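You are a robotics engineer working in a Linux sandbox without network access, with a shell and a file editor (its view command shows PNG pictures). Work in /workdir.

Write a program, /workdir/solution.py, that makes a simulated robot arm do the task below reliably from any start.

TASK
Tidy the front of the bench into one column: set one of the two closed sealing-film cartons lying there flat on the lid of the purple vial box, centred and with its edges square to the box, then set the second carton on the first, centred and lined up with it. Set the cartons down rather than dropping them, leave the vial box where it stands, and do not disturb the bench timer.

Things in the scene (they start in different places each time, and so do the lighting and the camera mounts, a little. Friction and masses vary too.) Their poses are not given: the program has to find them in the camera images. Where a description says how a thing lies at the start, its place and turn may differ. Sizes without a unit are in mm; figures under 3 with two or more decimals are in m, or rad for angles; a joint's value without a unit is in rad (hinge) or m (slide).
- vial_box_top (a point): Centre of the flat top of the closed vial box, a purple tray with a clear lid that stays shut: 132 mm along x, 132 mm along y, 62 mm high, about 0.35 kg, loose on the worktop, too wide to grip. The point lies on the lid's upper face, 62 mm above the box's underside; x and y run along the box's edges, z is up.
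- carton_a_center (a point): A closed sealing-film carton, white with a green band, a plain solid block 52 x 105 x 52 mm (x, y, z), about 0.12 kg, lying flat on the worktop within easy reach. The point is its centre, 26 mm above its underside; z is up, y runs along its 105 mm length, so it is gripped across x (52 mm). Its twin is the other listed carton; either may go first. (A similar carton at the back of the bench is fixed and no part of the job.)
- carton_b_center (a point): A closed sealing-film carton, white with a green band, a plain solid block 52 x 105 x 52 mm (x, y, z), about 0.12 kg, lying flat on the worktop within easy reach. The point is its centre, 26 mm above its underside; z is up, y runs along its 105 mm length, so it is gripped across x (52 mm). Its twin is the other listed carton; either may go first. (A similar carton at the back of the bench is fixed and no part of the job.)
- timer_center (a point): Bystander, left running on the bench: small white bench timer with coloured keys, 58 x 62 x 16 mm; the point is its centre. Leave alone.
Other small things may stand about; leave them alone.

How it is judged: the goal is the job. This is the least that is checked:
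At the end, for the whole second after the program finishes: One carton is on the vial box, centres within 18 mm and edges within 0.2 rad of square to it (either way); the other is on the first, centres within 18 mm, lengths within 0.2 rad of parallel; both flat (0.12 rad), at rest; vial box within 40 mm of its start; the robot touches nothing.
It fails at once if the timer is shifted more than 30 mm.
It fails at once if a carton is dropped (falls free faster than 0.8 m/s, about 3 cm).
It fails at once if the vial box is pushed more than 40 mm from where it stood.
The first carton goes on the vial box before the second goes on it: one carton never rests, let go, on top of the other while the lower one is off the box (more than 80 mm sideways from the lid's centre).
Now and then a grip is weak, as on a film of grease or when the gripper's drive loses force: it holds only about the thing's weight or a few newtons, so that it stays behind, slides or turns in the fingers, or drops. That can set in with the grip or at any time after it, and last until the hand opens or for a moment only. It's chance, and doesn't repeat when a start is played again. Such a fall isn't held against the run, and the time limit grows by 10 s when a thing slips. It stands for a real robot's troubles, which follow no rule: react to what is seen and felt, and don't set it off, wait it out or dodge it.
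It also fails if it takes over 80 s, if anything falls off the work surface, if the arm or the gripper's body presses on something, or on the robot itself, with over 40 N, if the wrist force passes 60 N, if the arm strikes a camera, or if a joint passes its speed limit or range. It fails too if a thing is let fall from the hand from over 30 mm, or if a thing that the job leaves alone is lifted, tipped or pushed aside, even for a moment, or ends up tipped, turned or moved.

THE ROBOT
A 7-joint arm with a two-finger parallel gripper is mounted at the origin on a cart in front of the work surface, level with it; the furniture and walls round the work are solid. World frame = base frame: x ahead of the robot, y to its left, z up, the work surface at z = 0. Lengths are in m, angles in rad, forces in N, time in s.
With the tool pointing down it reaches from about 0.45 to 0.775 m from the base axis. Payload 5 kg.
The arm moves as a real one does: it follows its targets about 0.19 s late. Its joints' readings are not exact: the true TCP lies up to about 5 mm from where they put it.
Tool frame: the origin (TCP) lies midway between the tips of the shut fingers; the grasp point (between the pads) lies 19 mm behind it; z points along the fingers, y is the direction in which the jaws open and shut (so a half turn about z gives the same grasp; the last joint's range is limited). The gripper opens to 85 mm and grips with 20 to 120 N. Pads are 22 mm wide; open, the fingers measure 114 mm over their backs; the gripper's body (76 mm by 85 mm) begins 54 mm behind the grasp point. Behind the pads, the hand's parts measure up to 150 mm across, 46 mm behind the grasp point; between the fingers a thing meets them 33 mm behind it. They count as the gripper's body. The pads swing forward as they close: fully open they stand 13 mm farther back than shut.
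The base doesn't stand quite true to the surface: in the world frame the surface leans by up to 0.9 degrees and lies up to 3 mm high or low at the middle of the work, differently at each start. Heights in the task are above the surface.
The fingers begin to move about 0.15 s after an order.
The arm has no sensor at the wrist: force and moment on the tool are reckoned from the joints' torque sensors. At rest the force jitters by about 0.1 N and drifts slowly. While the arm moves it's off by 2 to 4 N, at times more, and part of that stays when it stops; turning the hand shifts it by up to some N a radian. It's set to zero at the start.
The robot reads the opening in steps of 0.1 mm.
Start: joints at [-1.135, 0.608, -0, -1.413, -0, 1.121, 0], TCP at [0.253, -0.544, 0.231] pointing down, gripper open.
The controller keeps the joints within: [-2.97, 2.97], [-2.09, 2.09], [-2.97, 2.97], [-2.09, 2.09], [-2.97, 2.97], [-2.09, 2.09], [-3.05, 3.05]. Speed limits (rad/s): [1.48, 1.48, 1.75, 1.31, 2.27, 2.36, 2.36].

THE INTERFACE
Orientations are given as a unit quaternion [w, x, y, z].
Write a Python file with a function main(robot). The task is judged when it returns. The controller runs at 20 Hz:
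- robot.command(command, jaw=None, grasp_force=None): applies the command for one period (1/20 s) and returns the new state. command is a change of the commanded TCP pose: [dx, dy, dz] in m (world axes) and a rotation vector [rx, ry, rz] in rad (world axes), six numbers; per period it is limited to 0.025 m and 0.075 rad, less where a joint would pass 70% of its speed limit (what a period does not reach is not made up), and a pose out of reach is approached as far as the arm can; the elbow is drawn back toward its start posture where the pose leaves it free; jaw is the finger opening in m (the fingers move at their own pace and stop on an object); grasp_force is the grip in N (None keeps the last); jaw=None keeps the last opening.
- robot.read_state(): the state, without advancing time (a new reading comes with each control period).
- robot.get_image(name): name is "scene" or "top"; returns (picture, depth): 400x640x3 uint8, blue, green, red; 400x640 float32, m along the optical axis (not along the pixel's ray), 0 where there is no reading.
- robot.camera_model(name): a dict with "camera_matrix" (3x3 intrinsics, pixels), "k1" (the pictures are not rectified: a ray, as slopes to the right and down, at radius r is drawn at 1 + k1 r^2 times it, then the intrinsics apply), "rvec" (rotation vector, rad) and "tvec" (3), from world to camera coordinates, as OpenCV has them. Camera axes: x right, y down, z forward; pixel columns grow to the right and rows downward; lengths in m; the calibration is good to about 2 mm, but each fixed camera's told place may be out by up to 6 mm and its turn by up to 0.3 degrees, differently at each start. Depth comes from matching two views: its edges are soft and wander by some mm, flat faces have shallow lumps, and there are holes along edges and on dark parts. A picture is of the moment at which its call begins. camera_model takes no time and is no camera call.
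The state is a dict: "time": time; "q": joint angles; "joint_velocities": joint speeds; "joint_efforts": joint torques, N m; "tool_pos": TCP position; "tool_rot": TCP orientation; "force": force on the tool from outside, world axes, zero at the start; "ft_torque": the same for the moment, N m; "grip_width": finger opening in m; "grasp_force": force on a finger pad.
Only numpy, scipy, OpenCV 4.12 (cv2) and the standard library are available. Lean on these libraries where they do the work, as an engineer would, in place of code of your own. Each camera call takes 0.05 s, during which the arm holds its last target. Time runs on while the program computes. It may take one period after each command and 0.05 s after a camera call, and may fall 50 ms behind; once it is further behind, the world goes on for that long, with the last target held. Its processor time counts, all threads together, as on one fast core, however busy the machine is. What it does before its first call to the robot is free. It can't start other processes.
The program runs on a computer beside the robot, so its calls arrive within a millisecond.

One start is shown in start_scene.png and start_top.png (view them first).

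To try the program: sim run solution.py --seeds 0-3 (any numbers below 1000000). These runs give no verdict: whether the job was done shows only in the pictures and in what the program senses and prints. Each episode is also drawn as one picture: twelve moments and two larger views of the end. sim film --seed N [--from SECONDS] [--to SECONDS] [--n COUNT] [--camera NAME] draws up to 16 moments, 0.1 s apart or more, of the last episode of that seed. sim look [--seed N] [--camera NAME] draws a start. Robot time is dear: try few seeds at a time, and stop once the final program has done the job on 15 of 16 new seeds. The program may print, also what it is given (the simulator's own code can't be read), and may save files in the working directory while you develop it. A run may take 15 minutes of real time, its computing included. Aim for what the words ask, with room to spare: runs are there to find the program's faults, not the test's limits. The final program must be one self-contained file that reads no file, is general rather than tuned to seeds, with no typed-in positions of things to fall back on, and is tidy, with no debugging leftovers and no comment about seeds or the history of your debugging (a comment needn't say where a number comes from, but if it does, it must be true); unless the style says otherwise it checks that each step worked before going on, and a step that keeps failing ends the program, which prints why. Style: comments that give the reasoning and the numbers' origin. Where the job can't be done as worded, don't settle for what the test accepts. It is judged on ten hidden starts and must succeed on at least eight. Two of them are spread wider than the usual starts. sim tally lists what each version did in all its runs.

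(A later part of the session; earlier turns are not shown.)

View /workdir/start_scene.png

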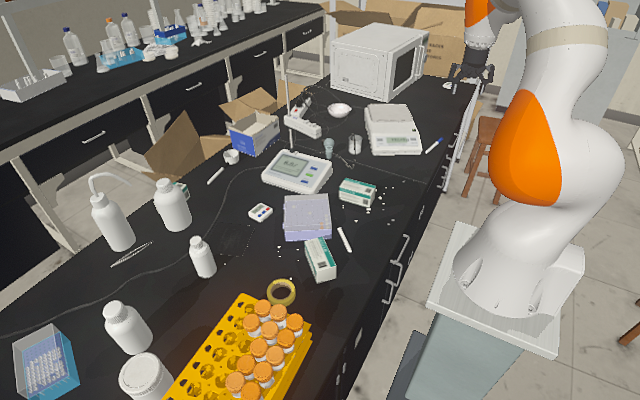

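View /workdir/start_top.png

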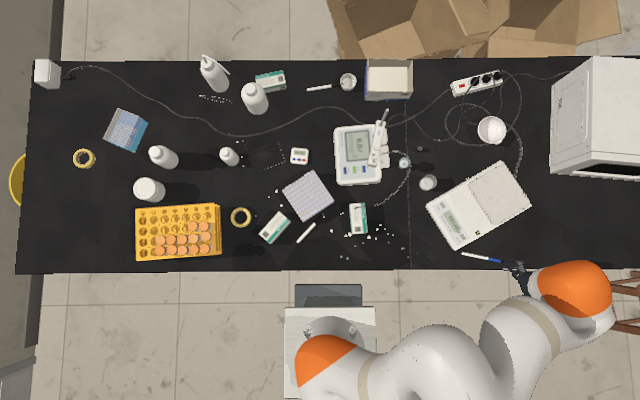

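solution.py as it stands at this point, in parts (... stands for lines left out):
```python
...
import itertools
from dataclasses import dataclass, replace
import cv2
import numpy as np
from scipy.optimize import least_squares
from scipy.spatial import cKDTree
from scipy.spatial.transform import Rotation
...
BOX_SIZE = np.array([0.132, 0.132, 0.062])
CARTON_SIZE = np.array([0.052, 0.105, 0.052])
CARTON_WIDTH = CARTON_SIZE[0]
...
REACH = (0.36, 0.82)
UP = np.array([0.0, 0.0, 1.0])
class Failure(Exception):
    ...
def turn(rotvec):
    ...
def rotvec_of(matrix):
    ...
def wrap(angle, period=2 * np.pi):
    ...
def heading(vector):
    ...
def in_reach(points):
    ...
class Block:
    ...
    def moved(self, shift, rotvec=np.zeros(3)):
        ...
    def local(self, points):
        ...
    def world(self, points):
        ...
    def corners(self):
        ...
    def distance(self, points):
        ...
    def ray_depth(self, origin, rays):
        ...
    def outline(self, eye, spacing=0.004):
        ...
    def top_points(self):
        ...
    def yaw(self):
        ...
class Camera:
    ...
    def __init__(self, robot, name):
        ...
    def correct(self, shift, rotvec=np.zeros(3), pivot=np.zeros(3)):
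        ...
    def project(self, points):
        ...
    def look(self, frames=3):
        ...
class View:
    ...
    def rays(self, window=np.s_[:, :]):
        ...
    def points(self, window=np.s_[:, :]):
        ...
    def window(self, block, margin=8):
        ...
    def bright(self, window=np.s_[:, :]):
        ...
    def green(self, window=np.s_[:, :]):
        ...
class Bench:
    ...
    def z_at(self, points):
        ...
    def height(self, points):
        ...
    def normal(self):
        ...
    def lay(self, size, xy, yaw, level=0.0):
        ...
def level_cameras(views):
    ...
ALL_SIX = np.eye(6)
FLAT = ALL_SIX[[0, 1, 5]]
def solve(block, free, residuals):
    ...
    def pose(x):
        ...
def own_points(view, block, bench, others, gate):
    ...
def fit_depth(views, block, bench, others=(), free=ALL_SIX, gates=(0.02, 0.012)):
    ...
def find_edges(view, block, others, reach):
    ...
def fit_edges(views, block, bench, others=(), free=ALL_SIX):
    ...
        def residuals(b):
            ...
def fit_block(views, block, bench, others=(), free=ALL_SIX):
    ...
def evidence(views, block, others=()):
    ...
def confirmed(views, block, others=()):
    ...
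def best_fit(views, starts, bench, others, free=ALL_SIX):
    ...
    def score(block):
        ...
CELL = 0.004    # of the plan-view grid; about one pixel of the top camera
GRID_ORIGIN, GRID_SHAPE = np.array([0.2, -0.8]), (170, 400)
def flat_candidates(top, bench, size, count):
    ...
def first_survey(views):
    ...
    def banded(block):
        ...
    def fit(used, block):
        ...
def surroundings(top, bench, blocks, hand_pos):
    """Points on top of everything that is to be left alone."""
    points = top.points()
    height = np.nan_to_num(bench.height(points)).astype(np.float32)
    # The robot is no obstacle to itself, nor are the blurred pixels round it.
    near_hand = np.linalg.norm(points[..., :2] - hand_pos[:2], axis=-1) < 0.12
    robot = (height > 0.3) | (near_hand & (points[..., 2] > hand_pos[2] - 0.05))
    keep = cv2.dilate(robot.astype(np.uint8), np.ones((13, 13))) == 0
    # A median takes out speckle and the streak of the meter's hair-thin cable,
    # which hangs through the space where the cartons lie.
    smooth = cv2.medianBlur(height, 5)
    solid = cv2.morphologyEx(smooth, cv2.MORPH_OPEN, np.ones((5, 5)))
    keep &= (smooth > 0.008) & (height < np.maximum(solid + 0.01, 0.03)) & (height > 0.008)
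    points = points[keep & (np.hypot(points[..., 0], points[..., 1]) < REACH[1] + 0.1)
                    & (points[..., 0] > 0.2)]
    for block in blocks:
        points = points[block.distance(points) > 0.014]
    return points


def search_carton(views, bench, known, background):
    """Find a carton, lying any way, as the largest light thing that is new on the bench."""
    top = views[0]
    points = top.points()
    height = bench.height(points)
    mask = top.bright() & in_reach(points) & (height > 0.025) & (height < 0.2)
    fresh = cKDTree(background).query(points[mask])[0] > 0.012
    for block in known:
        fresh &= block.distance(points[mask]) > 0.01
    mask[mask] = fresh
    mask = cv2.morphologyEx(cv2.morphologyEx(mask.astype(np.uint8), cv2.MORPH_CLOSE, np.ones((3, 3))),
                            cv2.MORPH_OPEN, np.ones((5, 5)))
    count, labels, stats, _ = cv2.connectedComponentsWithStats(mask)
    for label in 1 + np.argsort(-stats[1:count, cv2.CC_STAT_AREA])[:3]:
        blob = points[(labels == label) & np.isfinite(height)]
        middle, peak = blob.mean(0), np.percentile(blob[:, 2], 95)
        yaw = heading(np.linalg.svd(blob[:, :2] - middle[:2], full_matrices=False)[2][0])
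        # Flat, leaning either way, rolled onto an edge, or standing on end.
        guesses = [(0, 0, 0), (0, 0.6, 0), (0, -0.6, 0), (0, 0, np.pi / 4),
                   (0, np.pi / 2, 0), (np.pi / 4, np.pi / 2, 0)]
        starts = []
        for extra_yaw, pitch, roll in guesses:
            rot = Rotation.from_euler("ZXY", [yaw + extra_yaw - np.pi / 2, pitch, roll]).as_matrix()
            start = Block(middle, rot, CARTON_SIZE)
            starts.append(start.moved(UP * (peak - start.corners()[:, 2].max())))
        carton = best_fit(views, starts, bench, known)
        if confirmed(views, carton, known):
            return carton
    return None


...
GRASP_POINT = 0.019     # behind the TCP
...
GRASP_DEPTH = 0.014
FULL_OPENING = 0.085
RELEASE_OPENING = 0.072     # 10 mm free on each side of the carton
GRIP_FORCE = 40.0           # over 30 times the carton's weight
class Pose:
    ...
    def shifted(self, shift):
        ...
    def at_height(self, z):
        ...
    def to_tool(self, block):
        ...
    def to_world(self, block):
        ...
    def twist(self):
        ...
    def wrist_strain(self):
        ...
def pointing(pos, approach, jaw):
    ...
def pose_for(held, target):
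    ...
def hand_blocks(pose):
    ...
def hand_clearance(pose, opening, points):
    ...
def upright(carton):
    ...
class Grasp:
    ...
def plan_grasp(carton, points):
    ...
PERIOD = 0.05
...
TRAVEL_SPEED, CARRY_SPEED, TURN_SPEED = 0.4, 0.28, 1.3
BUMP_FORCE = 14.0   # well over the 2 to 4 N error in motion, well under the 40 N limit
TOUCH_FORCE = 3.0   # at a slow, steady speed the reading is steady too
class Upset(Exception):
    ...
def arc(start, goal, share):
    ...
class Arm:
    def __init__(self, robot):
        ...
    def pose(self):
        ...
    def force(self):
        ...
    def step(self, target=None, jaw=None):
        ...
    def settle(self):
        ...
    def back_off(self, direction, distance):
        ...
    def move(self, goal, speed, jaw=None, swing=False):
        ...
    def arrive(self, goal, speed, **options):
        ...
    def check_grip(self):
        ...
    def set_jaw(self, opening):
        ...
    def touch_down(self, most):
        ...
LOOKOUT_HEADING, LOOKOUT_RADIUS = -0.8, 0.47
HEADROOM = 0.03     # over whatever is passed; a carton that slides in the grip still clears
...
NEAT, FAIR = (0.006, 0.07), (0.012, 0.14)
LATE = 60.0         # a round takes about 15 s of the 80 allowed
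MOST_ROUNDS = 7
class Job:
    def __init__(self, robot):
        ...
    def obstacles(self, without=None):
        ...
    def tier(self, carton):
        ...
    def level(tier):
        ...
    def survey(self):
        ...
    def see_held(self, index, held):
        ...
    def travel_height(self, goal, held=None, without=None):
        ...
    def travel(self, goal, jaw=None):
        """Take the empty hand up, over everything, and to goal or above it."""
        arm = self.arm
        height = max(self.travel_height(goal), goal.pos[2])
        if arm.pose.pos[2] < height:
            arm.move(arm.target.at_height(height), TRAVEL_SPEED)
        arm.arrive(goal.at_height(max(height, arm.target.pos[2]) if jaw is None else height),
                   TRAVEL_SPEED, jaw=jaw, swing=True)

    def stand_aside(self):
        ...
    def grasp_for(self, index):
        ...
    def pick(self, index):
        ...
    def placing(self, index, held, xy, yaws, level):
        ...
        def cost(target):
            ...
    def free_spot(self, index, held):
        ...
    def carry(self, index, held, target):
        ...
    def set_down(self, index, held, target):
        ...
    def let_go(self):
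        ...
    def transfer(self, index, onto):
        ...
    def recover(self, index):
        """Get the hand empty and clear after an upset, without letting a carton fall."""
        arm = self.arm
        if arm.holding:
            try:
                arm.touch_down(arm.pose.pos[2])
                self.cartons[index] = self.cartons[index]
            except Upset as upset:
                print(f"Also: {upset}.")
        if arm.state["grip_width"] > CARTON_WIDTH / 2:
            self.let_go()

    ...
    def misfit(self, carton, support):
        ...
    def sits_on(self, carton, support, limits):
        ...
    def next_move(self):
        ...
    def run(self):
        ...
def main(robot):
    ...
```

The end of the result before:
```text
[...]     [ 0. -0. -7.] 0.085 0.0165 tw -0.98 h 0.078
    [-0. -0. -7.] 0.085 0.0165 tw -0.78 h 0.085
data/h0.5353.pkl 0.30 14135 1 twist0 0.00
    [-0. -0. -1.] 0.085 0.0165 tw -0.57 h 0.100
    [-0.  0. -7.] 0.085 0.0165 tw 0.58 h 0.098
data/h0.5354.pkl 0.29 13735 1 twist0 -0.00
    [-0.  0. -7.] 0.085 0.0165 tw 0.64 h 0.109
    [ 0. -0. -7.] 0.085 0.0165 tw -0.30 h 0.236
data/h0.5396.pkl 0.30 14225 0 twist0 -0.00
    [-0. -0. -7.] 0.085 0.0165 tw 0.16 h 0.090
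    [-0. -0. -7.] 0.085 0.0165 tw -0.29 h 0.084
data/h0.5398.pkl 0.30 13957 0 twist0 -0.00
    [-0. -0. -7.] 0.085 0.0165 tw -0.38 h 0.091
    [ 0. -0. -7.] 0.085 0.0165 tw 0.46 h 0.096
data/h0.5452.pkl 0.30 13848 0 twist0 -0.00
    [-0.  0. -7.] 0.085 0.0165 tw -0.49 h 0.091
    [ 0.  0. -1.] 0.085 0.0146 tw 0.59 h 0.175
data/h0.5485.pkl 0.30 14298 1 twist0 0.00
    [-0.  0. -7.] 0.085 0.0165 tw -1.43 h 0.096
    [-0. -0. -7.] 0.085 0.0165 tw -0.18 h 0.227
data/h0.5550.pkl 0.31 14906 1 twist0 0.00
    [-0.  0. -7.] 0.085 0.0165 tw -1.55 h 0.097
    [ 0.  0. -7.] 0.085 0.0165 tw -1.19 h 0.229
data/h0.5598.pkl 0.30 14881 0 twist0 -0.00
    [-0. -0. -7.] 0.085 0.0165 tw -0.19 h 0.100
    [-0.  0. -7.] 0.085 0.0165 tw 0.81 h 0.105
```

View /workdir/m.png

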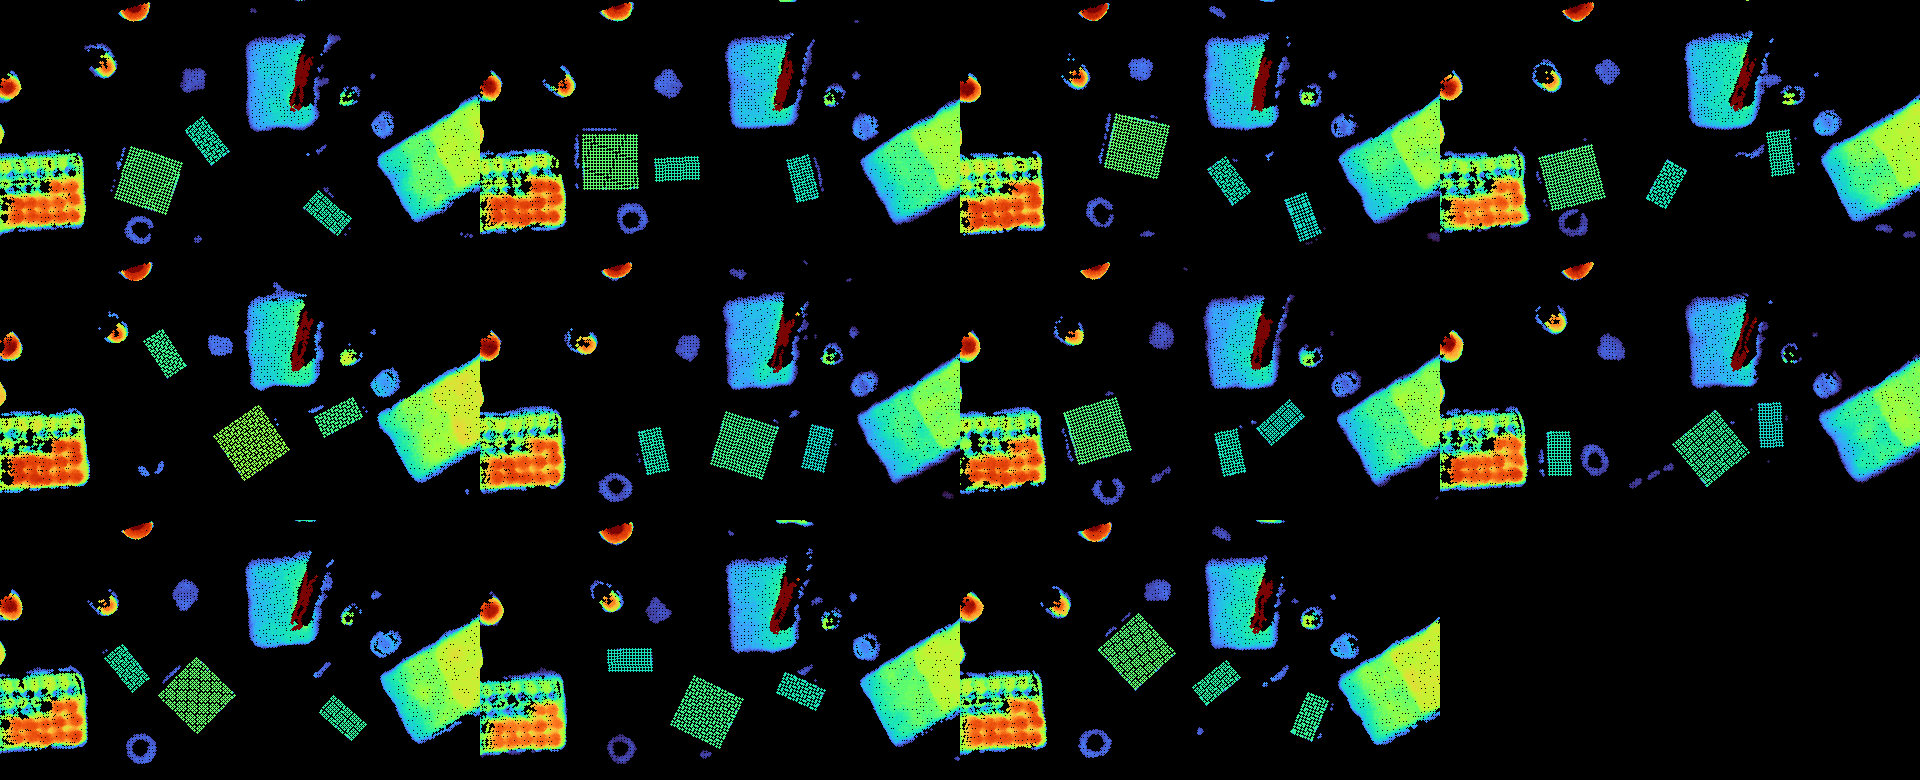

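```bash
cd /workdir; cat > ed.py <<'E'
s=open('solution.py').read()
def rep(a,b):
    global s
    assert s.count(a)==1,(s.count(a),a)
    s=s.replace(a,b)
def between(a,b,new):
    global s
    assert s.count(a)==1,a
    i=s.index(a);j=s.index(b,i)
    s=s[:i]+new+s[j:]
def save():
    open('solution.py','w').write(s);open('dev.py','w').write(s+open('dbg.py').read())
E
python3 - <<'E'
from ed import *
between("    # A median takes out speckle","def search_carton",'''    # Low things count as they are. Of the tall ones only those at least 5 pixels wide do,
    # which leaves out the streak of the meter's thin cable: it hangs through the very
    # space where the cartons lie, so it cannot be avoided.
    smooth = cv2.medianBlur(height, 5)
    solid = cv2.dilate(cv2.erode(smooth, np.ones((5, 5))), np.ones((9, 9)))
    keep &= (np.minimum(smooth, height) > 0.008) & ((height < 0.03) | (solid > 0.025))
    keep &= (np.hypot(points[..., 0], points[..., 1]) < REACH[1] + 0.1) & (points[..., 0] > 0.2)
    # The depth smears each block's edge over the dark worktop beside it.
    points, smear = points[keep], np.where(top.bright()[keep], 0.012, 0.025)
    return points[np.all([block.distance(points) > smear for block in blocks], axis=0)]


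''')
rep("""        arm.arrive(goal.at_height(max(height, arm.target.pos[2]) if jaw is None else height),
                   TRAVEL_SPEED, jaw=jaw, swing=True)""","""        arm.arrive(goal.at_height(height), TRAVEL_SPEED, jaw=jaw, swing=True)""")
rep("                self.cartons[index] = self.cartons[index]\n","")
save()
E
sim run dev.py --seeds 0-1; ls pics
```

```text
seed 0: stopped at 5.37 s: the force at the wrist passed 60 N (5.37 s, 0.47 s of it while the program computed)
  peaks (forces smoothed over 0.04 s; joint_speed as a share of its limit): {'wrist_N': 61.89, 'joint_speed': 0.29}
  printed:
    0.7 __init__  B([495.2 274.3  33. ] [-89.1  -0.1   0.6]) B([ 452.9 -206.4   22.9] [-75.8  -0.    0.6]) B([477.8 107.1  26.3] [3.1 0.6 0. ])ev 0.99/0.00 0.89/0.01 0.88/0.02
    0.7 grasp_for G([ 452.8 -206.3   15.9] open 85 margin 16.5) 
    0.7 grasp_for G([477.8 107.1  19.3] open 85 margin 16.5) 
    0.8 grasp_for G([ 452.8 -206.3   15.9] open 85 margin 16.5) 
    5.0 pick B([-0.2  0.2 -6.9] [ -89.9    0.  -180. ]) w 51.5 f 40.2
seed 1: stopped at 21.07 s: the force at the wrist passed 60 N (21.07 s, 0.47 s of it while the program computed)
  peaks (forces smoothed over 0.04 s; joint_speed as a share of its limit): {'wrist_N': 60.1, 'joint_speed': 0.38}
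  printed:
    0.7 __init__  B([448.7 228.4  31.8] [-17.5  -0.1   0.6]) B([ 366.5 -219.3   27.1] [-39.9  -0.4   0.6]) B([547.5  82.5  25.5] [-53.   -0.4   0.5])ev 0.92/0.05 0.85/0.03 0.85/0.03
    0.7 grasp_for G([ 366.4 -219.3   20.1] open 85 margin 16.5) 
    0.7 grasp_for G([547.4  82.5  18.5] open 85 margin 16.5) 
    0.7 grasp_for G([547.4  82.5  18.5] open 85 margin 16.5) 
    6.5 pick B([-0.2  0.1 -6.8] [ -90.    0. -180.]) w 51.4 f 41.3
    7.5 see_held B([ 0.1  0.  -5.3] [ -90.    0. -180.]) bias [ 2.  -2.7 -0. ] ev 0.84/0.01 0.84/0.01
    9.6 see_held B([-1.4 -0.  -6.2] [ -90.    0. -180.]) bias [ 1.8 -2.6 -0. ] ev 0.98/0.00 0.98/0.00
    11.7 touch_down True [451.  227.4  81.8] F [-2.2  9.8 13.1]
    16.4 survey  B([449.1 228.6  31.8] [-17.4  -0.1   0.6]) B([ 366.4 -219.3   27.1] [-40.2  -0.4   0.6]) B([448.3 229.9  88.8] [-18.2  -0.1   0.7])ev 0.94/0.03 0.97/0.01
    16.4 grasp_for G([ 368.1 -221.9   20.1] open 85 margin 16.5) 
    20.8 pick B([-0.2  0.  -7. ] [ -89.8   -0.  -180. ]) w 51.5 f 39.1
seed 0 drawn, picture: /workdir/pics/film_14_0.png
seed 1 drawn, picture: /workdir/pics/film_14_1.png
2 run
film_14_0.png
film_14_1.png
```

```bash
cd /workdir; ls data; sim film --seed 0 --from 3.6 --to 5.4 --n 9 --camera scene
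```

View /workdir/pics/film_14_1.png

```text
g0_871.pkl
g1_870.pkl
h0.5335.pkl
h0.5353.pkl
h0.5354.pkl
h0.5396.pkl
h0.5398.pkl
h0.5452.pkl
h0.5485.pkl
h0.5550.pkl
h0.5598.pkl
picture: /workdir/pics/part_0_0.png
```

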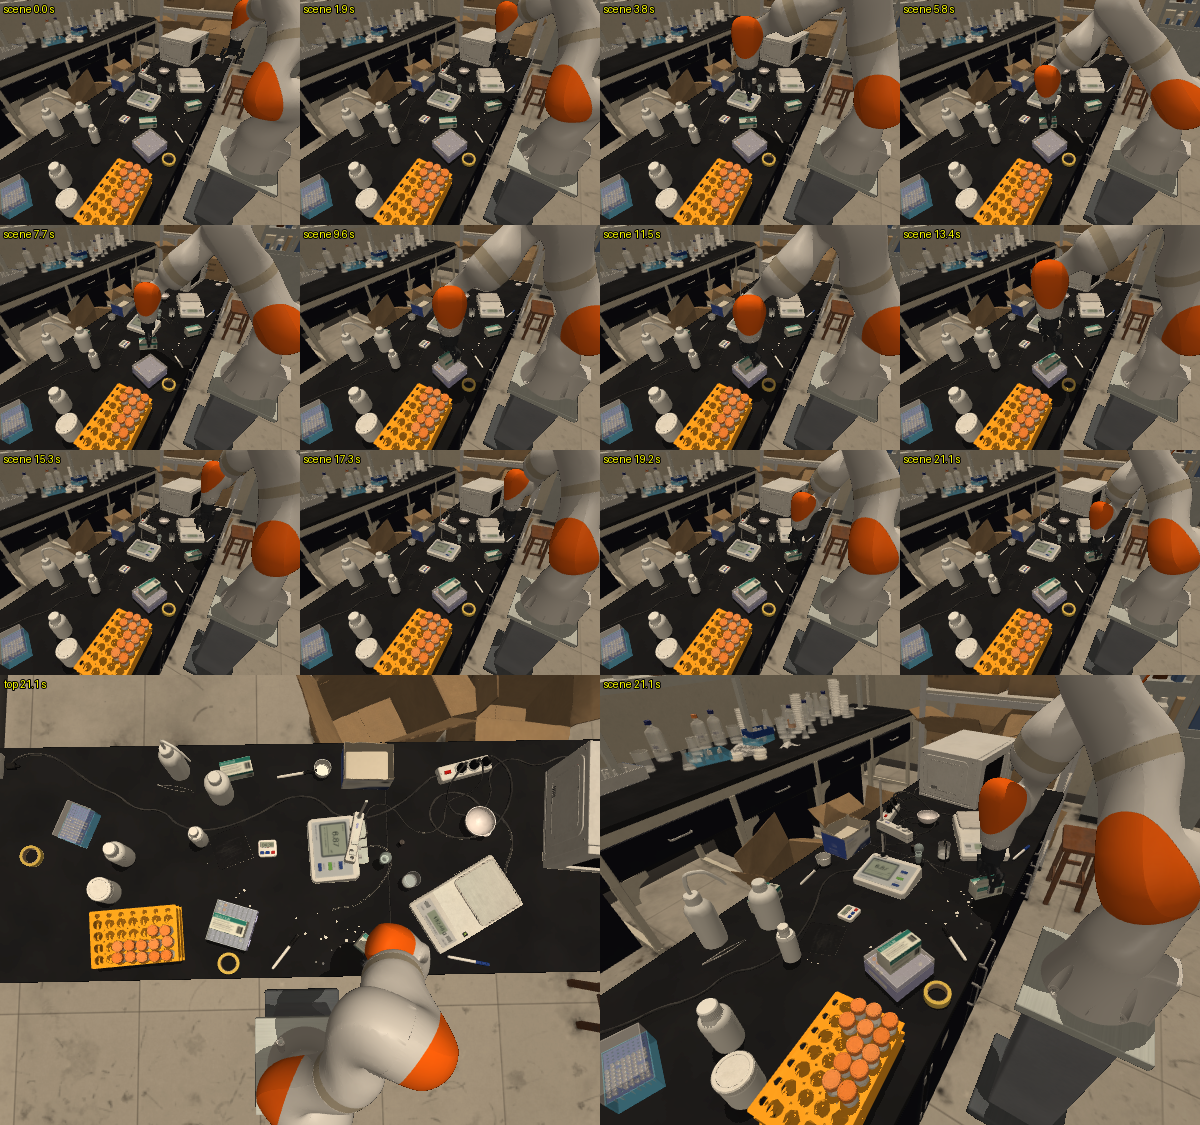

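View /workdir/pics/part_0_0.png

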